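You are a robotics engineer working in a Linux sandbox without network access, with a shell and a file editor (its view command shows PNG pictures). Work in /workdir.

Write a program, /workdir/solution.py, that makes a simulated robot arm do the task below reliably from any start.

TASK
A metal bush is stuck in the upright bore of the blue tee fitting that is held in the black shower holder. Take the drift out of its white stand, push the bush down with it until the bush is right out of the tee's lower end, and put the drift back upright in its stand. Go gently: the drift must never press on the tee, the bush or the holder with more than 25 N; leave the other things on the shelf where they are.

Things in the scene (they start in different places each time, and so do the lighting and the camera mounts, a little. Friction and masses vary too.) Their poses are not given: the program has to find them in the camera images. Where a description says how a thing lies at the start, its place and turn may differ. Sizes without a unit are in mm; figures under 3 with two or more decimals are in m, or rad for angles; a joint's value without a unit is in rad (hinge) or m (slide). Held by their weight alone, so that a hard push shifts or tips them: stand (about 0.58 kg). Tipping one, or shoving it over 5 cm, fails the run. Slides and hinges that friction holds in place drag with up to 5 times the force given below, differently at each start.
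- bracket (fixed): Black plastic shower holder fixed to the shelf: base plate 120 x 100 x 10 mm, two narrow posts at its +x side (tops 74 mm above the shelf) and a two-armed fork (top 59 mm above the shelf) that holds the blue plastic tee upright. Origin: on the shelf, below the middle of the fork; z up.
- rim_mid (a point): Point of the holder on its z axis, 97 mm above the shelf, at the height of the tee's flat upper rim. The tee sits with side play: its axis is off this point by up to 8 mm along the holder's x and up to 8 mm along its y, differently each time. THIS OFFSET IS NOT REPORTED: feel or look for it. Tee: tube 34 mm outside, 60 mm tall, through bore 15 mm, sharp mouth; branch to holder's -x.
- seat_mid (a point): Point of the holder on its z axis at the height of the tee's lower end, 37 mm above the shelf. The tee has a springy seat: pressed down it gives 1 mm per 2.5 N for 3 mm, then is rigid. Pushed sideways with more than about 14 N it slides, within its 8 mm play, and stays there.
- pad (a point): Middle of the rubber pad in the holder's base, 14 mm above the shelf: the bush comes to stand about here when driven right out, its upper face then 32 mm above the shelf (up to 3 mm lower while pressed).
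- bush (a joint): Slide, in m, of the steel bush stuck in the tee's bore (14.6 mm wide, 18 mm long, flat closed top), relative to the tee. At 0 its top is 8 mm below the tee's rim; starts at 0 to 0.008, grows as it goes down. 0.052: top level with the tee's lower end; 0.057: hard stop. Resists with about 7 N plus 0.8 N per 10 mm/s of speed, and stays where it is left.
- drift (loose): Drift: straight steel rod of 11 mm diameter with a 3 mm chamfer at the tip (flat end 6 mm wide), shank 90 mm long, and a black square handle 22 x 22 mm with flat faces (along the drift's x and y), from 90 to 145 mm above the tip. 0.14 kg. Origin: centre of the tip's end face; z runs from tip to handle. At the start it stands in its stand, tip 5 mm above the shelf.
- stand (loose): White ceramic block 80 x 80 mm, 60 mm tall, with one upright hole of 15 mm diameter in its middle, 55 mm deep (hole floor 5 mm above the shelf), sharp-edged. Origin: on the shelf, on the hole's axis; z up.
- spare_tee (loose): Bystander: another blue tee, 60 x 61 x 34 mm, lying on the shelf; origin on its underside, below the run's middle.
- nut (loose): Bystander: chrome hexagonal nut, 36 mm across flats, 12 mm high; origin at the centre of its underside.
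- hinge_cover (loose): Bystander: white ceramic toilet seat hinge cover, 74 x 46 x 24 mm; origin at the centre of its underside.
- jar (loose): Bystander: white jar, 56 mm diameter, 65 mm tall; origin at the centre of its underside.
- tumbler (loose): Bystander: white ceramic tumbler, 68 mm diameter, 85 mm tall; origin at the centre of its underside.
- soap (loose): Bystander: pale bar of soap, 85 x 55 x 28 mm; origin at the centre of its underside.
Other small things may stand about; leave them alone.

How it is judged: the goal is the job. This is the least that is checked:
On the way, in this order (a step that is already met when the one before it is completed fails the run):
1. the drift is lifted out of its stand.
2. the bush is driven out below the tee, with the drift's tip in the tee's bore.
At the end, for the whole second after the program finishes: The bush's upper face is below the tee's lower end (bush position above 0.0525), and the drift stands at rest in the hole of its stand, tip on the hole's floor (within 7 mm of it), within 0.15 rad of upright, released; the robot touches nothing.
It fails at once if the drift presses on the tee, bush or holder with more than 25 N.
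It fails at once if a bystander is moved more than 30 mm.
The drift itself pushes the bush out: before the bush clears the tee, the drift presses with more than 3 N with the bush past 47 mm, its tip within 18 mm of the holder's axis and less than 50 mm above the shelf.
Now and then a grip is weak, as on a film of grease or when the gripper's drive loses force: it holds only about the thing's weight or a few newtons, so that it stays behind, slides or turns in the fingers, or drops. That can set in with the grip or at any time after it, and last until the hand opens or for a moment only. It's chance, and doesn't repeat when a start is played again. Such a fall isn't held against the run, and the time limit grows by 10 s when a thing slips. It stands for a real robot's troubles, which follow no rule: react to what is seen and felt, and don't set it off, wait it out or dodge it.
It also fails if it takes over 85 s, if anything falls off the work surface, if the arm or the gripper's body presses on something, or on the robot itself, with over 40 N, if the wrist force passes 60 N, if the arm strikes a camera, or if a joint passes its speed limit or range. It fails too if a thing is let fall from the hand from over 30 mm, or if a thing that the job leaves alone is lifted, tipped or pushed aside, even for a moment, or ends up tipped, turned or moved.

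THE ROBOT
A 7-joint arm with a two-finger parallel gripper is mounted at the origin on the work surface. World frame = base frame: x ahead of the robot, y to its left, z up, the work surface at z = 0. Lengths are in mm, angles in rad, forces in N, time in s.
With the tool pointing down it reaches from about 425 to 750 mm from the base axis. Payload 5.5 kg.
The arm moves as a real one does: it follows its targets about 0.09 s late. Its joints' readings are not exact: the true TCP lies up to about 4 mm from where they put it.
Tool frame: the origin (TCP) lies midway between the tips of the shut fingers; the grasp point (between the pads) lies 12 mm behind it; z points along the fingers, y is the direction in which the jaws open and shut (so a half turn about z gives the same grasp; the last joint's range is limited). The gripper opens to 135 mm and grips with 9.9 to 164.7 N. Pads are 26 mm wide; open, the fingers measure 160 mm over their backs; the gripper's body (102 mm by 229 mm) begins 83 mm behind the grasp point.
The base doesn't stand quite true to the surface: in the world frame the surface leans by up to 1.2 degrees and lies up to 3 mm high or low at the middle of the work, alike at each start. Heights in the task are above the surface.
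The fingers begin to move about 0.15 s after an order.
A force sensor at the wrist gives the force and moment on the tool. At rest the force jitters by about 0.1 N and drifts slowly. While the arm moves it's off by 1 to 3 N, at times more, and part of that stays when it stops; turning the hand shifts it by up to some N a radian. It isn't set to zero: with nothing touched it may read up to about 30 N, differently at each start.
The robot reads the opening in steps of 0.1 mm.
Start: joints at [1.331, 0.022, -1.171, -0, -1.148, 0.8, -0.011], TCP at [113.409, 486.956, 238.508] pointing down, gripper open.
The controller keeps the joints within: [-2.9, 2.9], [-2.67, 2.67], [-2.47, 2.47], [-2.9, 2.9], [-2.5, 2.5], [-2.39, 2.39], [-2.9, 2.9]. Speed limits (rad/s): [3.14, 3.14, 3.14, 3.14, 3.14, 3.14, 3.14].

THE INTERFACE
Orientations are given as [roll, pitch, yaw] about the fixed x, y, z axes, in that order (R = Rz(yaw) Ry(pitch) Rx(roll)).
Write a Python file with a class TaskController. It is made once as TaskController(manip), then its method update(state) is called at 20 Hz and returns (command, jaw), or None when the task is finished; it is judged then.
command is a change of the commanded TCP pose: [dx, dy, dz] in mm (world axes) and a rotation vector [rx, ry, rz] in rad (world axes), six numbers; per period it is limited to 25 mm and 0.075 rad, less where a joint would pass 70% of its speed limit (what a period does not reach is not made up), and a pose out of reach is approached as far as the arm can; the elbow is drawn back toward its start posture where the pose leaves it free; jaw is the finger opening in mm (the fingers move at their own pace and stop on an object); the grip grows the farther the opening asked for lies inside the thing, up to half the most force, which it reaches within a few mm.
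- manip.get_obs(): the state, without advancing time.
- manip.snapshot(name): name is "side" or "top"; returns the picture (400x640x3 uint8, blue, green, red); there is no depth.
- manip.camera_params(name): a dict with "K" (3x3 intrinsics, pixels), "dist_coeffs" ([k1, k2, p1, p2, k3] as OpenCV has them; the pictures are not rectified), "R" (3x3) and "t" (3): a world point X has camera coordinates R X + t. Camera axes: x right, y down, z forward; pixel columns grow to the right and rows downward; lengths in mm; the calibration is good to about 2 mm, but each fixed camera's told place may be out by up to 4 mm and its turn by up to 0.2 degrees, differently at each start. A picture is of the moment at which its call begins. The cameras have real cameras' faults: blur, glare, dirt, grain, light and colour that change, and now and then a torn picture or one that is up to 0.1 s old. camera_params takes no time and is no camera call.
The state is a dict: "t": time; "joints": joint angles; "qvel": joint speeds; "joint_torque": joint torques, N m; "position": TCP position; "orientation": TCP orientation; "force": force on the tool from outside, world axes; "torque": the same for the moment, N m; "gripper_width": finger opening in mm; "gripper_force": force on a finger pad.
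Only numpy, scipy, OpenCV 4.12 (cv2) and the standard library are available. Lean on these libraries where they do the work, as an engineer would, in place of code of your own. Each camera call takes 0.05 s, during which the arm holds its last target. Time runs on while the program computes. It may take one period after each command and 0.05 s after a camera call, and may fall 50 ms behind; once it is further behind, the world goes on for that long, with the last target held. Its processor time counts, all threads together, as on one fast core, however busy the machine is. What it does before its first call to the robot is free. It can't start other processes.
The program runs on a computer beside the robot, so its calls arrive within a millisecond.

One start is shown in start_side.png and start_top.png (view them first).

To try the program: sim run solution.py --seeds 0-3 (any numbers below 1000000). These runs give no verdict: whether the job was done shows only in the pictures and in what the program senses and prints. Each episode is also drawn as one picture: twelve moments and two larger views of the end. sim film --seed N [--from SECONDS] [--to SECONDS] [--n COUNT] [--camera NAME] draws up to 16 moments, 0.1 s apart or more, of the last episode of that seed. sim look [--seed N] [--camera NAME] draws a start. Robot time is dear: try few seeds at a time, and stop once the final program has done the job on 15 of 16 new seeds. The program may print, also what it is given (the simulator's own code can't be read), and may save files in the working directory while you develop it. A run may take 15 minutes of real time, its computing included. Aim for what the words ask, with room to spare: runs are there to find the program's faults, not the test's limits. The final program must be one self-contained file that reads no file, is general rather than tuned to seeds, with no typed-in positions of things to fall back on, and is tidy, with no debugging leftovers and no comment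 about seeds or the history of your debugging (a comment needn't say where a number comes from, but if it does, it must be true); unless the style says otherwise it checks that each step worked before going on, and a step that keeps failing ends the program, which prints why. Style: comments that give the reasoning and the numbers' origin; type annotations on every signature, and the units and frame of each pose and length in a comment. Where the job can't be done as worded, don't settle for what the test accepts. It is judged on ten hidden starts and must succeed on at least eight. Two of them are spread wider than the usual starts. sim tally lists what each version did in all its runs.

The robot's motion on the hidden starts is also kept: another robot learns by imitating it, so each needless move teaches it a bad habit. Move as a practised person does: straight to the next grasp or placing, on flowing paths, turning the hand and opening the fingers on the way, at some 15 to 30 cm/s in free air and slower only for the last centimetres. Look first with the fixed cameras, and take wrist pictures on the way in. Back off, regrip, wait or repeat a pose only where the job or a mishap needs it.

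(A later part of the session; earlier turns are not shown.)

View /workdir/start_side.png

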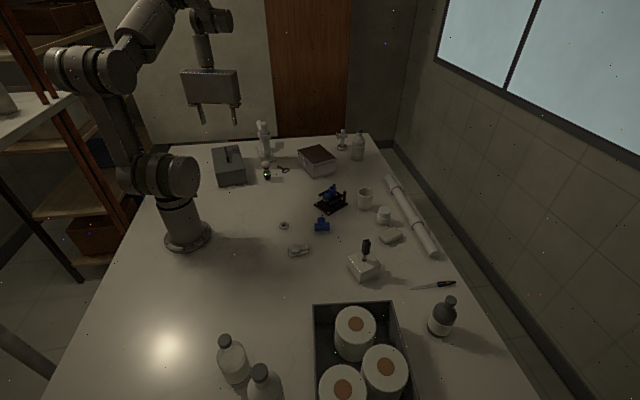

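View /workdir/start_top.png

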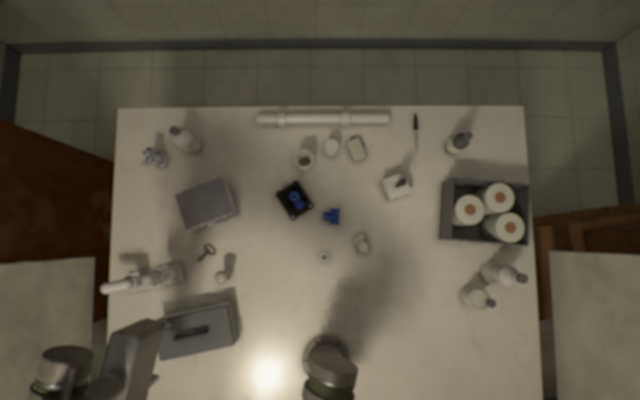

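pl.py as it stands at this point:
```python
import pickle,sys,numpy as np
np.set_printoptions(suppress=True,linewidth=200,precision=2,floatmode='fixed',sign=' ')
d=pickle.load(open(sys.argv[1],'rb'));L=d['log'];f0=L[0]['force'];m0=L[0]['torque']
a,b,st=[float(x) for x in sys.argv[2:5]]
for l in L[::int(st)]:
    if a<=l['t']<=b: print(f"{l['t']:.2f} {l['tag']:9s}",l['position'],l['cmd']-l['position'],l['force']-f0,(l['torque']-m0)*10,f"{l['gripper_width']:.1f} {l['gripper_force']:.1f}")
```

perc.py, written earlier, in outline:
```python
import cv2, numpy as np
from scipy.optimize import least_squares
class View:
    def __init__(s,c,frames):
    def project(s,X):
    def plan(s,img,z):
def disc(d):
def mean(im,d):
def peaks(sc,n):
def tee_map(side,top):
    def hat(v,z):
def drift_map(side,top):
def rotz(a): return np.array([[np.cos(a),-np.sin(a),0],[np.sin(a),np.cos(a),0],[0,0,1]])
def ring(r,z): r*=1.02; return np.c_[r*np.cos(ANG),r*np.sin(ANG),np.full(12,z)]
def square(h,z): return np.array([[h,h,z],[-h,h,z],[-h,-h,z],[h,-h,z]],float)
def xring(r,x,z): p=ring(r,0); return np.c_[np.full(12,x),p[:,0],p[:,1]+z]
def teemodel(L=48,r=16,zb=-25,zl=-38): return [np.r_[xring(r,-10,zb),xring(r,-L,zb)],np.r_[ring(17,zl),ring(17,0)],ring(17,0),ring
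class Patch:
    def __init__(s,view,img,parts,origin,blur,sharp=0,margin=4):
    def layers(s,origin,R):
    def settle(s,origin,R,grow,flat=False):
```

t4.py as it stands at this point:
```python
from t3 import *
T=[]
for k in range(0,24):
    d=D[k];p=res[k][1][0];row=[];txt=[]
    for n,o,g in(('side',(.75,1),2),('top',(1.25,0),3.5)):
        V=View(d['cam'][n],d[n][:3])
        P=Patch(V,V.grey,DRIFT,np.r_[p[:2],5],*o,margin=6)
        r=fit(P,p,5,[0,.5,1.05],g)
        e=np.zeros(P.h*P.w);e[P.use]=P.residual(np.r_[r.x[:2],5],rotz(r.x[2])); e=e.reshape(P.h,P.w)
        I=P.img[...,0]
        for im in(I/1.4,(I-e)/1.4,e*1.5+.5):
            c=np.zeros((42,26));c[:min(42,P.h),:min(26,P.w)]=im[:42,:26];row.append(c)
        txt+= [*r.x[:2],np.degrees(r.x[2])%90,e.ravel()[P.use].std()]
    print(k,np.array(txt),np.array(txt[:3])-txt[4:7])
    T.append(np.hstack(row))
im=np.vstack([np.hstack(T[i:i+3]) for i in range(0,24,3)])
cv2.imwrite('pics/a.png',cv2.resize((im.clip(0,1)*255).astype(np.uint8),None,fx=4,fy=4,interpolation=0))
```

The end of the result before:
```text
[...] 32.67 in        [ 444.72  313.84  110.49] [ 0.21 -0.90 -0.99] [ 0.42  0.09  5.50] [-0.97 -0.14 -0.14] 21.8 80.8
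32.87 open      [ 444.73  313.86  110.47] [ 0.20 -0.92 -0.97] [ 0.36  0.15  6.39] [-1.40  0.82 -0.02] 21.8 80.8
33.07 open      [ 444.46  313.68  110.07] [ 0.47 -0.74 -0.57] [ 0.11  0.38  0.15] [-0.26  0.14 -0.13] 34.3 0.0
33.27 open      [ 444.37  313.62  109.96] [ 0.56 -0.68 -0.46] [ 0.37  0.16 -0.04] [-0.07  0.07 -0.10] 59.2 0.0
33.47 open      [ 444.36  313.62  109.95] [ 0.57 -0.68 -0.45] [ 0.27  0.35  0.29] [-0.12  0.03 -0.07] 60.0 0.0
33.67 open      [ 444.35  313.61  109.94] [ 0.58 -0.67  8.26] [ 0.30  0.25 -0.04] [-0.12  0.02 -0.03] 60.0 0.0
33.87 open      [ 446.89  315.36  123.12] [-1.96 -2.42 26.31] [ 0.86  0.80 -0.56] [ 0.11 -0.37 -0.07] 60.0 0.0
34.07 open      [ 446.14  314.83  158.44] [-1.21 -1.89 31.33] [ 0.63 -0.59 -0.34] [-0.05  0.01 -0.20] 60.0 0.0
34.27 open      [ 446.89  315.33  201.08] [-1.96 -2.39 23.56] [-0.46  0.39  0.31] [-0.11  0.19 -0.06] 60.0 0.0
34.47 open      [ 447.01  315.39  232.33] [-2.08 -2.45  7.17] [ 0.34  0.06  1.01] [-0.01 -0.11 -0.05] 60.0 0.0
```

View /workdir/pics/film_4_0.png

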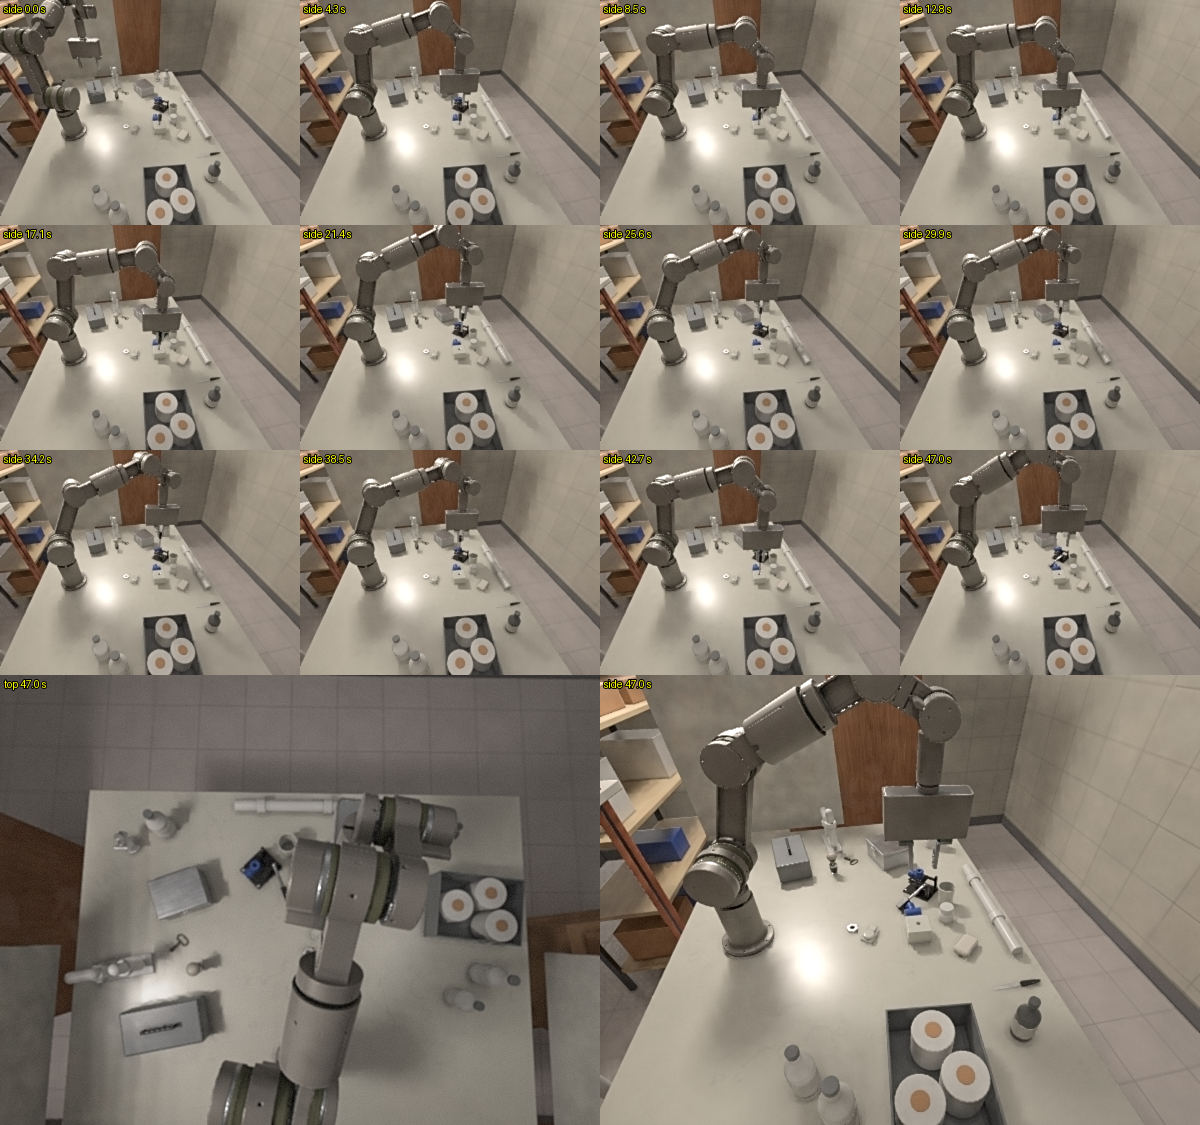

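```bash
cd /workdir; python3 pl.py logs/e001.pkl 5 8 3;echo; python3 pl.py logs/e001.pkl 20 46 3
cat > sp.py <<'E'
import pickle,sys,cv2,numpy as np
from perc import View
T=[]
for f in sys.argv[1:]:
    d=pickle.load(open(f,'rb'));row=[]
    for tag,n,st,im in d['pics']:
        if tag=='start' or n=='top':continue
        V=View(d['cam'][n],[im]);u=V.project(st['position']-[0,0,50])[0].astype(int)
        c=im[u[1]-40:u[1]+40,u[0]-22:u[0]+22].astype(float);c=(c/c.max())**.7*255
        c=cv2.resize(c.astype(np.uint8),None,fx=7,fy=7,interpolation=cv2.INTER_CUBIC);cv2.putText(c,tag,(5,20),0,.7,(0,0,255),2);row.append(c)
    row=row[:5];T.append(np.hstack(row+[row[0]*0]*(5-len(row))))
cv2.imwrite('pics/a.png',np.vstack(T))
E
python3 sp.py logs/e001.pkl logs/e000.pkl
```

View /workdir/pics/a.png

```text
5.05 go        [586.82 -98.23 185.69] [ 0.01 -1.13 -0.69] [-0.70 -0.18 -0.03] [-0.31  0.17 -0.05] 60.0 0.0
5.20 down      [586.84 -99.56 185.53] [-0.01  0.20 -6.09] [-0.92 -0.40 -0.22] [-0.71  0.32  0.01] 60.0 0.0
5.35 down      [586.00 -98.67 181.55] [  0.83  -0.69 -16.00] [-0.91  0.44  1.75] [-0.09  0.76 -0.02] 60.0 0.0
5.50 down      [586.64 -98.77 164.77] [  0.20  -0.58 -17.27] [-1.17 -0.37  0.17] [-0.23  0.07 -0.01] 60.0 0.0
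5.65 down      [586.47 -98.73 145.34] [  0.37  -0.63 -15.89] [-1.09  0.22  0.45] [-0.25  0.15  0.03] 60.0 0.0
5.80 down      [586.67 -98.77 128.12] [  0.16  -0.59 -12.56] [-0.22  0.04 -0.23] [-0.21  0.24  0.15] 60.0 0.0
5.95 down      [587.06 -98.84 116.30] [-0.23 -0.52 -6.30] [ 0.11  0.07 -0.33] [-0.16  0.19  0.08] 60.0 0.0
6.10 down      [587.31 -98.88 112.28] [-0.48 -0.48 -2.28] [-0.51  0.55 -0.14] [-0.08  0.18  0.05] 60.0 0.0
6.25 down      [587.27 -98.87 111.30] [-0.44 -0.49 -1.30] [-0.68  0.16  0.01] [-0.15  0.14  0.00] 60.0 0.0
6.50 close     [587.17 -98.85 110.71] [-0.34 -0.51 -0.71] [-0.45  0.37  0.06] [-0.14  0.09  0.03] 60.0 0.0
6.65 close     [587.18 -98.86 110.60] [-0.35 -0.50 -0.60] [-0.58  0.15 -0.18] [-0.14  0.15  0.08] 47.5 0.0
6.80 close     [587.66 -98.97 110.61] [-0.83 -0.38 -0.61] [-4.60  1.13 -1.08] [ 1.66  5.60 -0.14] 21.8 81.2
6.95 close     [587.75 -99.00 110.54] [-0.92 -0.36 -0.54] [-0.99  0.55 -1.41] [ 0.33  0.70  0.04] 21.8 81.1
7.10 close     [587.78 -99.00 110.56] [-0.95 -0.35 -0.56] [-0.45  0.37  0.70] [-0.27 -0.41  0.10] 21.8 42.9
7.25 close     [587.79 -99.01 110.57] [-0.96 -0.35 -0.57] [-0.55  0.15  0.54] [-0.32 -0.47  0.02] 21.8 42.8
7.40 close     [587.78 -99.01 110.57] [-0.95 -0.34 -0.57] [-0.41  0.11  0.72] [-0.24 -0.46 -0.03] 21.8 42.8
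7.55 close     [587.78 -99.01 110.56] [-0.95 -0.35 -0.56] [-0.52  0.22  0.83] [-0.24 -0.37  0.04] 21.8 42.8
7.75 lift      [587.79 -99.01 110.56] [-0.96 -0.35  4.18] [-0.51  0.24  0.49] [-0.30 -0.41 -0.06] 21.8 42.8
7.90 lift      [587.10 -98.87 112.21] [-0.27 -0.48 10.44] [ 0.03  0.85 -2.42] [ 0.37 -2.14 -0.03] 21.8 42.8

20.05 lift2     [593.29 -93.29 188.93] [-1.39 -0.46 18.39] [-0.77 -0.58 -2.69] [-0.20  0.09  0.03] 21.8 42.8
20.20 lift2     [593.65 -93.36 213.47] [-1.75 -0.39 10.15] [-0.55 -0.30 -0.77] [-0.17  0.27  0.07] 21.8 42.8
20.35 lift2     [593.14 -94.01 229.08] [-1.24  0.25  0.92] [-0.79  0.01 -0.82] [-0.44  0.35  0.08] 21.8 42.8
20.50 carry     [592.51 -93.71 232.17] [ 1.30  4.03 -2.17] [-0.53 -0.45 -1.55] [-0.84  0.32  0.01] 21.8 42.8
20.65 carry     [593.22 -88.41 230.74] [ 5.74 10.18 -0.74] [-0.45 -0.73 -1.91] [-0.95  0.23  0.06] 21.8 42.8
20.80 carry     [597.52 -76.00 230.08] [ 8.88 15.50 -0.08] [-1.12 -0.88 -1.61] [-0.83  0.47  0.05] 21.8 42.8
20.95 carry     [606.64 -57.75 230.35] [ 8.43 20.11 -0.35] [-1.14 -0.78 -1.40] [-0.67  0.07 -0.04] 21.8 42.8
21.10 carry     [615.85 -34.41 230.44] [ 8.16 23.46 -0.44] [ 0.16 -0.04 -1.42] [-0.59  0.03  0.01] 21.8 42.8
21.25 carry     [624.99  -7.39 230.48] [ 7.39 25.58 -0.48] [ 0.68 -0.09 -1.43] [-0.40 -0.11  0.05] 21.8 42.8
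21.40 carry     [ 633.25   21.89  230.48] [ 6.38 26.35 -0.48] [-0.35  1.13 -1.98] [-0.25 -0.02  0.01] 21.8 42.8
21.55 carry     [ 640.33   51.95  230.47] [ 5.13 25.72 -0.47] [-1.77  1.01 -1.37] [-0.18 -0.17 -0.03] 21.8 42.8
21.70 carry     [ 646.02   81.18  230.46] [ 3.81 23.83 -0.46] [-0.93 -0.07 -1.54] [ 0.05 -0.09  0.02] 21.8 42.8
21.85 carry     [ 650.31  108.07  230.50] [ 2.56 20.83 -0.50] [ 0.79  0.32 -0.52] [ 0.14 -0.09  0.05] 21.8 42.8
22.00 carry     [ 653.25  131.36  230.50] [ 1.57 16.78 -0.50] [-0.78  1.00 -0.96] [ 0.37 -0.09 -0.09] 21.8 42.8
22.15 carry     [ 655.12  149.87  230.51] [ 0.81 11.71 -0.51] [-0.56  0.83 -2.20] [ 0.58 -0.04  0.00] 21.8 42.8
22.30 carry     [ 656.14  162.49  230.50] [ 0.25  5.66 -0.50] [-0.28  1.25 -1.78] [ 0.60 -0.11 -0.00] 21.8 42.8
22.45 carry     [ 656.55  168.09  230.46] [-0.13  0.52 -2.81] [-0.45  0.85 -1.40] [ 0.58 -0.00  0.05] 21.8 42.8
22.60 carry     [ 656.10  168.37  229.47] [ 0.32  0.24 -9.72] [-0.18  0.69  0.52] [ 0.34 -1.46 -0.04] 21.8 42.8
22.75 carry     [ 656.59  168.51  217.89] [-0.17  0.10 -2.89] [-0.43  0.53 -1.82] [ 0.11 -0.46  0.01] 21.8 42.8
22.90 carry     [ 657.16  168.65  213.52] [-0.74 -0.04  1.48] [-0.54  0.38 -1.99] [-0.01 -0.18  0.06] 21.8 42.8
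23.05 carry     [ 657.32  168.69  214.93] [-0.90 -0.08  0.07] [-0.85  0.03 -1.12] [-0.22  0.04  0.02] 21.8 42.8
23.30 touch     [ 656.92  168.59  215.33] [-0.50  0.02 -1.83] [-0.58  0.26 -1.36] [-0.26  0.24  0.10] 21.8 42.8
23.45 touch     [ 656.69  168.54  213.86] [-0.27  0.07 -1.86] [-0.70  0.21 -1.61] [-0.14  0.10  0.05] 21.8 42.8
23.60 touch     [ 656.64  168.52  212.34] [-0.22  0.09 -1.84] [-0.26  0.30 -1.61] [-0.18  0.09  0.09] 21.8 42.8
23.75 touch     [ 656.63  168.50  210.86] [-0.20  0.10 -1.86] [-0.90  0.34 -1.64] [-0.14  0.02 -0.10] 21.8 42.8
23.90 touch     [ 656.62  168.51  209.36] [-0.20  0.09 -1.86] [-0.36  0.36 -1.69] [-0.08  0.13 -0.01] 21.8 42.8
24.05 touch     [ 656.62  168.51  207.86] [-0.20  0.10 -1.86] [-0.53  0.45 -1.95] [-0.10  0.02  0.06] 21.8 42.8
24.20 touch     [ 656.48  169.10  206.35] [-0.06 -0.49 -1.85] [-0.38  0.32 -1.53] [ 0.06  0.15 -0.04] 21.8 42.8
24.35 touch     [ 656.45  169.21  204.84] [-0.03 -0.60 -1.84] [-0.38  0.14 -1.50] [-0.25  0.03 -0.08] 21.8 42.8
24.50 touch     [ 656.45  169.21  203.33] [-0.03 -0.60 -1.83] [-0.64 -0.12 -1.68] [-0.24  0.13  0.09] 21.8 42.8
24.65 touch     [ 656.45  169.23  201.83] [-0.03 -0.62 -1.83] [-0.89  0.34 -1.42] [-0.19  0.00  0.01] 21.8 42.8
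24.80 touch     [ 656.45  169.22  200.33] [-0.03 -0.61 -1.83] [-0.70  0.63 -1.55] [-0.14  0.13 -0.01] 21.8 42.8
24.95 touch     [ 656.45  169.22  198.83] [-0.03 -0.61 -1.83] [-0.39  0.15 -1.80] [-0.16  0.16  0.01] 21.8 42.8
25.10 touch     [ 656.45  169.23  197.33] [-0.03 -0.62 -1.83] [-0.69  0.07 -1.73] [-0.14  0.11 -0.05] 21.8 42.8
25.25 touch     [ 656.47  169.23  195.86] [-0.05 -0.62 -1.86] [-0.31 -0.24 -0.89] [-0.16  0.16 -0.03] 21.8 42.8
25.40 touch     [ 656.54  169.24  194.65] [-0.11 -0.63 -2.15] [-0.87  0.14  1.82] [-0.21  1.38  0.04] 21.8 42.8
25.55 touch     [ 656.66  169.29  193.66] [-0.23 -0.68 -0.53] [-1.02  0.14  3.78] [ 0.40  1.80  0.06] 21.8 42.8
25.70 touch     [ 656.63  169.27  193.65] [-0.21 -0.67  0.54] [-1.04  0.38  4.21] [ 0.60  1.66  0.02] 21.8 42.8
25.85 touch     [ 656.63  169.27  193.66] [-0.21 -0.67  0.84] [-0.99  0.42  4.01] [ 0.65  1.66  0.03] 21.8 42.8
26.00 touch     [ 656.63  169.27  193.66] [-0.21 -0.66  0.84] [-0.82  0.54  3.96] [ 0.54  1.61 -0.02] 21.8 42.8
26.15 teewig    [ 656.71  169.39  193.80] [-0.08 -0.78  0.70] [-1.05  0.02  3.03] [ 0.14  2.50 -0.05] 21.8 42.8
26.30 teewig    [ 657.59  169.95  195.28] [-0.37 -1.34 -0.78] [-1.18  0.16 -0.68] [-0.82  2.77 -0.02] 21.8 42.8
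26.45 teewig    [ 657.23  169.85  196.94] [ 0.59 -1.24 -2.44] [-0.58 -0.01 -1.74] [-0.23  0.29  0.03] 21.8 42.8
26.60 teewig    [ 657.19  169.85  197.23] [ 1.23 -1.24 -2.73] [-0.81  0.15 -1.44] [-0.19  0.12 -0.01] 21.8 42.8
26.75 teewig    [ 656.90  169.77  195.70] [ 2.12 -1.16 -1.20] [-0.46  0.04 -1.21] [-0.06 -0.34 -0.06] 21.8 42.8
26.90 teewig    [ 657.96  170.03  195.30] [ 1.67 -1.42 -0.80] [-1.04 -0.08 -0.25] [-0.53  1.04 -0.00] 21.8 42.8
27.05 teewig    [ 658.73  170.22  195.09] [ 1.49 -1.61 -0.59] [-2.01  0.04  0.29] [-0.34  4.65 -0.10] 21.8 42.8
27.20 teewig    [ 659.24  170.36  194.95] [ 1.19 -1.75 -0.45] [-3.12  0.10  0.53] [ 0.15  8.63 -0.11] 21.8 42.8
27.35 teewig    [ 659.43  170.41  194.88] [ 0.39 -1.81 -0.38] [-3.17  0.18  0.29] [ 0.28  9.99 -0.06] 21.8 42.8
27.50 teewig    [ 659.44  170.41  194.89] [-0.22 -1.80 -0.39] [-3.29  0.89  0.49] [ 0.67 10.26 -0.17] 21.8 42.8
27.65 teewig    [ 659.59  169.78  194.89] [-0.97 -1.17 -0.39] [-3.53  0.71  0.61] [ 1.83 10.83 -0.10] 21.8 42.8
27.80 teewig    [ 658.85  169.35  193.97] [-0.82 -0.74  0.53] [-0.94  0.85  2.23] [ 1.30  2.30 -0.08] 21.8 42.8
27.95 teewig    [ 658.79  169.17  194.50] [-1.37 -0.56  0.00] [-2.00  0.68  1.55] [ 1.94  5.09 -0.08] 21.8 42.8
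28.10 teewig    [ 658.22  168.45  194.84] [-1.40  0.16 -0.34] [-0.71  0.53  0.67] [ 0.99  1.29 -0.07] 21.8 42.8
28.25 teewig    [ 657.59  168.29  195.03] [-1.37  0.32 -0.53] [-0.26  0.20 -0.09] [ 0.07 -0.86 -0.09] 21.8 42.8
28.40 teewig    [ 656.71  168.07  195.05] [-1.09  0.54 -0.55] [-0.28  0.28  0.17] [ 0.11 -0.91  0.06] 21.8 42.8
28.55 teewig    [ 656.01  167.90  195.05] [-0.99  0.71 -0.55] [-0.08  0.30 -0.17] [ 0.07 -0.87  0.06] 21.8 42.8
28.70 teewig    [ 655.39  167.73  195.04] [-0.97  0.87 -0.54] [-0.05  0.25  0.11] [ 0.13 -0.95 -0.00] 21.8 42.8
28.85 teewig    [ 654.80  167.59  195.03] [-0.98  1.01 -0.53] [-0.04  0.33 -0.13] [ 0.18 -0.87  0.07] 21.8 42.8
29.00 teewig    [ 654.22  167.44  195.03] [-1.00  1.16 -0.53] [ 0.18  0.28  0.16] [-0.02 -0.87  0.05] 21.8 42.8
29.15 teewig    [ 653.75  167.34  195.06] [-1.13  1.27 -0.56] [ 0.35  0.15 -0.07] [ 0.23 -2.19  0.09] 21.8 42.8
29.30 teewig    [ 653.27  167.65  195.10] [-1.25  0.96 -0.60] [ 0.87 -0.09 -0.24] [-1.26 -4.97  0.05] 21.8 42.8
29.45 teewig    [ 652.90  168.30  195.16] [ 0.43  0.31 -0.66] [ 1.58  0.05 -0.38] [-1.33 -7.90  0.21] 21.8 42.8
29.60 teewig    [ 652.89  168.37  195.16] [ 2.63  0.24 -0.66] [ 1.85 -0.26 -0.35] [-1.50 -8.05  0.19] 21.8 42.8
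29.75 teewig    [ 654.67  168.82  195.81] [ 1.50 -0.21 -1.31] [-0.22  0.70 -1.42] [-0.02  0.06  0.02] 21.8 42.8
29.90 teewig    [ 655.59  169.05  195.52] [ 0.58 -0.24 -1.02] [-0.60  0.45 -1.16] [-0.19  0.64  0.03] 21.8 42.8
30.05 teewig    [ 656.00  169.15  195.26] [ 0.17  0.26 -0.76] [-0.68  0.47 -0.46] [-0.48  0.98 -0.14] 21.8 42.8
30.20 teewig    [ 656.31  169.21  195.13] [-0.14  0.80 -0.63] [-0.85  0.15 -0.15] [-0.23  1.32  0.04] 21.8 42.8
30.35 teewig    [ 656.52  169.29  195.07] [-0.35  1.32 -0.57] [-0.48 -0.50 -0.20] [-1.37  1.05 -0.02] 21.8 42.8
30.50 teewig    [ 656.53  170.33  195.07] [-0.36  0.87 -0.57] [-0.34  0.10 -0.09] [-0.70  0.03  0.01] 21.8 42.8
30.65 teewig    [ 656.49  171.19  195.05] [-0.33  0.62 -0.55] [-0.21  0.11 -0.11] [-0.92 -0.63 -0.01] 21.8 42.8
30.80 teewig    [ 656.41  171.86  195.04] [-0.25  0.54 -0.54] [-0.43  0.02 -0.38] [-0.83 -0.58  0.03] 21.8 42.8
30.95 teewig    [ 656.38  172.48  195.02] [-0.21  0.53 -0.52] [-0.52 -0.09  0.26] [-0.82 -0.58 -0.01] 21.8 42.8
31.10 teewig    [ 656.35  173.07  195.03] [-0.18  0.54 -0.53] [-0.42 -0.03  0.11] [-0.90 -0.47  0.04] 21.8 42.8
31.25 teewig    [ 656.33  173.67  195.01] [-0.16  0.54 -0.51] [-0.04  0.01 -0.71] [-0.88 -0.50  0.07] 21.8 42.8
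31.40 teewig    [ 656.32  174.26  195.02] [-0.16  0.55 -0.52] [-0.40 -0.08 -0.30] [-0.88 -0.31 -0.07] 21.8 42.8
31.55 teewig    [ 656.33  174.86  195.02] [-0.16  0.55 -0.52] [-0.31 -0.09 -0.27] [-0.84 -0.31 -0.04] 21.8 42.8
31.70 teewig    [ 656.31  175.46  195.01] [-0.15  0.55 -0.51] [-0.32  0.05 -0.55] [-0.85 -0.17  0.07] 21.8 42.8
31.85 teewig    [ 656.30  176.07  195.01] [-0.14  0.54 -0.51] [-0.51  0.40 -0.41] [-0.85 -0.08  0.10] 21.8 42.8
32.00 teewig    [ 656.30  176.70  195.00] [-0.13  0.51 -0.50] [-0.27 -0.27 -0.69] [-1.29 -0.20  0.00] 21.8 42.8
32.15 teewig    [ 656.21  177.96  195.00] [-0.04 -0.16 -0.50] [-0.16 -0.08 -0.51] [-0.96 -0.58  0.11] 21.8 42.8
32.30 teewig    [ 656.18  178.54  194.99] [-0.01 -0.13 -0.49] [-0.02 -0.21 -0.82] [-1.05 -0.53  0.04] 21.8 42.8
32.45 teewig    [ 656.16  179.15  194.99] [ 0.01 -0.54 -0.49] [-0.29 -0.09 -1.09] [-0.97 -0.48 -0.03] 21.8 42.8
32.60 teewig    [ 656.17  179.35  194.99] [-0.00 -1.35 -0.49] [-0.50 -0.03 -0.85] [-1.02 -0.50  0.02] 21.8 42.8
32.75 teewig    [ 656.16  179.36  194.99] [ 0.01 -1.95 -0.49] [-0.21 -0.16 -0.90] [-1.04 -0.45  0.04] 21.8 42.8
32.90 teewig    [ 656.16  179.36  194.99] [ 0.00 -2.55 -0.49] [-0.48  0.08 -0.92] [-1.06 -0.46 -0.04] 21.8 42.8
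33.05 teewig    [ 656.16  179.35  194.99] [ 0.01 -3.14 -0.49] [-0.30 -0.01 -0.84] [-1.07 -0.36  0.06] 21.8 42.8
33.20 teewig    [ 656.23  179.09  194.99] [-0.06 -3.48 -0.49] [-0.46  0.30 -0.95] [ 0.32  0.37  0.04] 21.8 42.8
33.35 teewig    [ 656.65  177.55  194.98] [-0.48 -2.54 -0.48] [ 0.02  0.12 -0.84] [ 0.26  0.25  0.10] 21.8 42.8
33.50 teewig    [ 656.87  176.22  194.79] [-0.70 -1.81 -0.29] [-0.22  0.69 -0.11] [ 0.48 -0.34  0.04] 21.8 42.8
33.65 teewig    [ 656.37  175.17  194.04] [-0.20 -1.36  0.46] [ 0.33  0.83  1.02] [ 1.43 -1.86  0.02] 21.8 42.8
33.80 teewig    [ 655.90  174.34  194.67] [ 0.26 -1.14 -0.17] [ 0.64  0.49  0.10] [ 1.07 -2.20  0.07] 21.8 42.8
33.95 teewig    [ 655.49  173.59  194.87] [ 0.68 -0.98 -0.37] [-0.36  0.38  0.15] [ 0.66 -0.47  0.01] 21.8 42.8
34.10 teewig    [ 655.72  173.09  194.89] [ 0.45 -1.08 -0.39] [-0.55  0.55 -0.24] [ 1.11  0.33  0.01] 21.8 42.8
34.25 teewig    [ 655.91  172.55  194.96] [ 0.26 -1.14 -0.46] [-0.85  0.41 -0.11] [ 1.21  0.86 -0.05] 21.8 42.8
34.40 teewig    [ 655.99  171.99  194.97] [ 0.17 -1.18 -0.47] [-0.58  0.56 -0.33] [ 1.28  1.19  0.03] 21.8 42.8
34.55 teewig    [ 656.05  171.38  194.99] [ 0.12 -1.17 -0.49] [-0.97  0.66  0.06] [ 1.26  1.54 -0.02] 21.8 42.8
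34.70 teewig    [ 656.10  170.79  195.01] [ 0.06 -1.18 -0.51] [-0.87  0.73  0.22] [ 1.28  1.71 -0.02] 21.8 42.8
34.85 teewig    [ 656.14  170.19  195.03] [ 0.03 -1.18 -0.53] [-0.80  0.86  0.07] [ 1.26  1.75 -0.08] 21.8 42.8
35.00 teewig    [ 656.16  169.61  195.04] [ 0.01 -0.75 -0.54] [-0.95  0.62 -0.00] [ 1.41  1.75 -0.02] 21.8 42.8
35.15 teewig    [ 656.16  169.42  195.03] [ 0.01  2.08 -0.53] [-0.87  0.77  0.15] [ 1.32  1.71  0.03] 21.8 42.8
35.30 teewig    [ 656.15  169.48  195.04] [ 0.02  4.65 -0.54] [-1.05 -0.23  0.55] [-0.25  1.16  0.04] 21.8 42.8
35.45 teewig    [ 655.54  171.87  195.04] [ 0.63  2.51 -0.54] [-0.58  0.02  0.02] [-0.66 -0.68  0.02] 21.8 42.8
35.60 push      [ 655.51  173.53  195.63] [ 0.66  0.85 -2.63] [-0.68  0.10 -1.01] [-0.19  0.09 -0.04] 21.8 42.8
35.75 push      [ 655.29  174.34  195.20] [ 0.88  0.04 -4.45] [-0.28  0.52 -0.89] [-0.14 -0.60  0.08] 21.8 42.8
35.90 push      [ 655.95  174.23  194.56] [ 0.22  0.15 -6.06] [-1.86 -0.13  0.99] [-0.58  2.95 -0.04] 21.8 42.8
36.05 push      [ 657.01  174.66  191.63] [-0.84 -0.28 -5.38] [-1.09  0.81  4.20] [ 1.51  2.86 -0.00] 21.8 42.8
36.20 push      [ 656.88  174.65  187.67] [-0.72 -0.27 -3.67] [-0.96  0.53  3.88] [ 1.56  1.04  0.02] 21.8 42.8
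36.35 push      [ 657.01  174.69  184.86] [-0.84 -0.31 -3.11] [-1.54  0.68  9.19] [ 2.49  2.54 -0.11] 21.6 82.4
36.50 push      [ 657.14  174.71  182.24] [-0.98 -0.33 -2.74] [-1.15  1.23  9.22] [ 2.23  3.31 -0.04] 21.6 82.4
36.65 push      [ 657.26  174.75  179.64] [-1.09 -0.37 -2.39] [-1.69  1.01  8.83] [ 2.07  4.05 -0.15] 21.6 82.4
36.80 push      [ 657.36  174.79  177.05] [-1.19 -0.41 -2.05] [-1.77  1.11  9.28] [ 1.70  4.94 -0.16] 21.6 82.4
36.95 push      [ 657.46  174.79  174.56] [-1.30 -0.41 -1.81] [-1.63  0.53 10.31] [-1.18  5.62 -0.09] 21.6 82.4
37.10 push      [ 657.52  174.79  172.06] [-1.36 -0.41 -1.56] [-2.05 -1.58 10.96] [-5.70  6.28 -0.13] 21.6 82.4
37.25 push      [ 657.57  174.77  169.60] [-1.40 -0.40 -1.35] [-2.61 -2.83 11.40] [-10.46   7.40  -0.13] 21.6 82.4
37.40 push      [ 657.56  174.74  167.14] [-1.39 -0.37 -1.14] [-2.80 -4.14 12.07] [-15.23   8.62  -0.14] 21.6 82.4
37.55 push      [ 657.56  174.72  164.72] [-1.40 -0.34 -0.97] [-3.28 -5.91 12.52] [-19.87   9.79  -0.06] 21.6 82.4
37.70 push      [ 657.58  174.70  162.39] [-1.42 -0.32 -0.89] [-4.05 -7.21 15.14] [-23.71  11.73  -0.10] 21.6 82.4
37.85 push      [ 657.70  174.25  160.16] [-1.53  0.12 -0.91] [-5.66 -6.37 18.13] [-19.94  16.12  -0.28] 21.6 82.4
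38.00 push2     [ 657.59  174.21  158.23] [-1.42  0.17  0.42] [-5.06 -7.18 19.96] [-22.45  15.37  -0.11] 21.6 82.4
38.15 push2     [ 657.60  174.20  157.60] [-1.43  0.18  0.45] [-5.52 -7.84 21.18] [-23.46  15.66  -0.25] 21.6 82.4
38.30 push2     [ 657.57  174.19  157.07] [-1.41  0.19  0.38] [-5.30 -8.08 21.81] [-24.13  16.22  -0.21] 21.6 82.4
38.45 push2     [ 657.58  174.19  156.55] [-1.42  0.19  0.30] [-5.64 -8.45 22.82] [-25.01  16.53  -0.23] 21.6 82.4
38.60 push2     [ 657.58  174.18  156.16] [-1.42  0.20  0.69] [-5.85 -8.71 23.57] [-25.70  16.87  -0.17] 21.6 82.4
38.75 out       [ 657.57  174.16  156.10] [-1.40  0.21  1.24] [-5.47 -8.86 21.67] [-26.07  16.13  -0.15] 21.6 82.4
38.95 out       [ 657.50  174.16  156.06] [-1.33  0.22  7.74] [-4.99 -8.91 21.48] [-26.16  14.80  -0.12] 21.6 82.4
39.10 out       [ 657.34  174.09  158.95] [-1.18  0.29 16.87] [ -4.86 -10.41  -3.06] [-30.20  12.19   0.03] 21.6 82.4
39.25 out       [ 657.69  174.31  172.45] [-1.52  0.06 18.36] [-3.66 -2.04 -1.77] [-9.21  8.87 -0.15] 21.6 82.4
39.40 out       [ 657.44  174.30  189.77] [-1.28  0.08 16.47] [-0.55 -0.37 -1.13] [-0.10 -0.21 -0.07] 21.6 82.3
39.55 out       [ 656.34  174.01  206.96] [-0.18  0.37 12.57] [-0.52  0.18 -2.08] [-0.08  0.23  0.03] 21.6 82.3
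39.70 out       [ 656.66  174.09  220.76] [-0.49  0.29  7.38] [ 0.24  0.18 -1.15] [-0.15 -0.00  0.04] 21.6 82.3
39.85 back      [ 656.59  174.07  228.85] [-0.45 -0.14  1.15] [-0.46 -0.03 -0.99] [-0.11  0.03  0.06] 21.6 82.4
40.00 back      [ 656.43  174.03  230.28] [-0.68 -6.48 -0.28] [-0.23  0.42 -1.35] [-0.01 -0.27 -0.01] 21.6 82.3
40.15 back      [ 656.50  169.04  229.44] [ -1.70 -14.59   0.56] [-0.71  1.19 -2.38] [ 0.87 -0.03  0.01] 21.6 82.3
40.30 back      [ 654.39  153.66  229.33] [ -1.29 -18.00   0.67] [-0.99  1.66 -1.93] [ 0.54 -0.11 -0.01] 21.6 82.3
40.45 back      [ 652.92  133.07  230.08] [ -2.54 -20.83  -0.08] [ 0.11  0.50 -2.07] [ 0.26 -0.13  0.01] 21.6 82.3
40.60 back      [ 650.12  108.54  230.48] [ -3.71 -23.21  -0.48] [-0.46  0.77 -2.03] [ 0.24 -0.11 -0.01] 21.6 82.3
40.75 back      [ 645.89   81.92  230.58] [ -4.87 -25.74  -0.58] [-0.32  0.06 -1.45] [ 0.26  0.01 -0.02] 21.6 82.3
40.90 back      [ 640.33   52.68  230.60] [ -6.12 -26.49  -0.60] [-0.04  0.28 -1.56] [-0.13 -0.16 -0.02] 21.6 82.3
41.05 back      [ 633.34   22.72  230.63] [ -7.14 -25.90  -0.63] [-0.71 -0.64 -1.83] [-0.29  0.01 -0.02] 21.6 82.3
41.20 back      [625.21  -6.45 230.66] [ -7.74 -24.03  -0.66] [-0.93  0.07 -1.17] [-0.44  0.01  0.01] 21.6 82.3
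41.35 back      [616.48 -33.32 230.66] [ -7.71 -21.00  -0.66] [-0.27  0.06 -2.07] [-0.51 -0.00 -0.02] 21.6 82.4
41.50 back      [607.87 -56.53 230.62] [ -6.89 -16.94  -0.62] [-0.62 -0.00 -2.36] [-0.73  0.15 -0.00] 21.6 82.3
41.65 back      [600.31 -74.91 230.60] [ -5.21 -11.90  -0.60] [-1.08 -0.68 -2.22] [-0.90  0.29  0.06] 21.6 82.4
41.80 back      [594.78 -87.38 230.59] [-2.66 -5.91 -0.59] [-0.99 -0.60 -1.26] [-0.91  0.35 -0.01] 21.6 82.3
41.95 back      [592.21 -92.90 230.45] [-0.31 -0.85 -9.04] [-0.72 -0.65 -0.85] [-0.89  0.41  0.03] 21.6 82.3
42.10 back      [592.38 -93.40 218.67] [ -0.48  -0.35 -26.27] [-0.92  0.24  0.10] [-0.22  0.00  0.02] 21.6 82.3
42.25 back      [591.95 -93.31 190.35] [ -0.05  -0.44 -15.35] [ 1.11 -0.15 -2.06] [-0.21 -0.15 -0.04] 21.6 82.3
42.40 back      [591.15 -93.19 175.43] [ 0.75 -0.56 -0.43] [-0.72  0.35 -2.89] [-0.18  0.16  0.07] 21.6 82.4
42.55 back      [591.73 -93.28 175.49] [ 0.18 -0.47 -0.49] [-0.58  0.23 -1.40] [-0.22  0.01 -0.02] 21.6 82.3
42.70 in        [592.34 -93.38 175.44] [-0.44 -0.37 -3.44] [ 0.36  0.06 -0.54] [-0.50 -0.85  0.02] 21.6 82.4
42.85 in        [592.55 -93.41 172.69] [-0.65 -0.34 -3.69] [-0.30  0.36 -1.55] [-0.23 -0.02  0.10] 21.6 82.3
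43.00 in        [592.49 -93.40 169.50] [-0.59 -0.35 -3.50] [-0.41  0.18 -1.35] [-0.25  0.10 -0.05] 21.6 82.4
43.15 in        [591.96 -93.32 166.33] [-0.06 -0.43 -3.33] [-0.43  0.38 -1.67] [-0.17  0.23  0.08] 21.6 82.3
43.30 in        [592.00 -93.32 163.34] [-0.09 -0.43 -3.34] [-0.35 -0.22 -1.13] [-0.15  0.12  0.03] 21.6 82.3
43.45 in        [592.13 -93.33 160.79] [-0.23 -0.42 -2.79] [-1.80  2.41 15.00] [ 5.06  5.23 -0.14] 21.6 82.4
43.60 in        [592.32 -93.35 160.56] [-0.42 -0.40 -2.56] [-3.81  2.98 19.38] [ 7.06 11.44 -0.46] 21.6 82.4
43.75 open      [592.37 -93.35 160.56] [-0.47 -0.40 -2.56] [-3.91  3.06 19.52] [ 7.23 12.14 -0.46] 21.6 82.4
43.90 open      [592.58 -93.41 159.66] [-0.68 -0.34 -1.66] [-0.59  0.51  0.05] [ 0.07  0.05  0.01] 34.1 0.0
44.05 open      [592.20 -93.35 159.44] [-0.29 -0.40 -1.44] [-0.54 -0.04  0.14] [-0.14  0.28 -0.06] 57.5 0.0
44.20 open      [591.95 -93.31 159.40] [-0.05 -0.44 -1.40] [-0.56  0.26  0.19] [-0.15  0.17  0.03] 59.9 0.0
44.35 open      [591.72 -93.27 159.35] [ 0.19 -0.48 -1.35] [-0.73  0.10 -0.08] [-0.20  0.24  0.04] 60.0 0.0
44.50 open      [591.99 -93.31 159.31] [-0.09 -0.44  7.39] [-0.23  0.17  0.09] [-0.23 -0.03  0.00] 60.0 0.0
44.65 open      [593.55 -93.58 168.06] [-1.65 -0.17 20.65] [ 0.41 -0.97 -1.10] [-0.28 -0.18  0.08] 60.0 0.0
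44.80 open      [593.27 -93.55 192.44] [-1.37 -0.20 25.44] [-0.50  0.26 -0.82] [-0.11  0.31 -0.06] 60.0 0.0
44.95 open      [593.43 -93.58 221.86] [-1.53 -0.17 26.21] [ 0.12  0.61 -1.07] [-0.18  0.12  0.01] 60.0 0.0
45.10 open      [591.62 -93.30 251.24] [ 0.28 -0.45 21.90] [-0.88 -0.30  0.61] [-0.18  0.07  0.06] 60.0 0.0
45.25 open      [590.40 -93.10 274.96] [ 1.50 -0.65 12.00] [-0.67  0.57  1.19] [-0.06  0.24 -0.01] 60.0 0.0
45.40 open      [590.86 -93.19 287.27] [ 1.04 -0.56  0.73] [-0.59  0.18  1.31] [-0.17  0.17  0.11] 60.0 0.0
```

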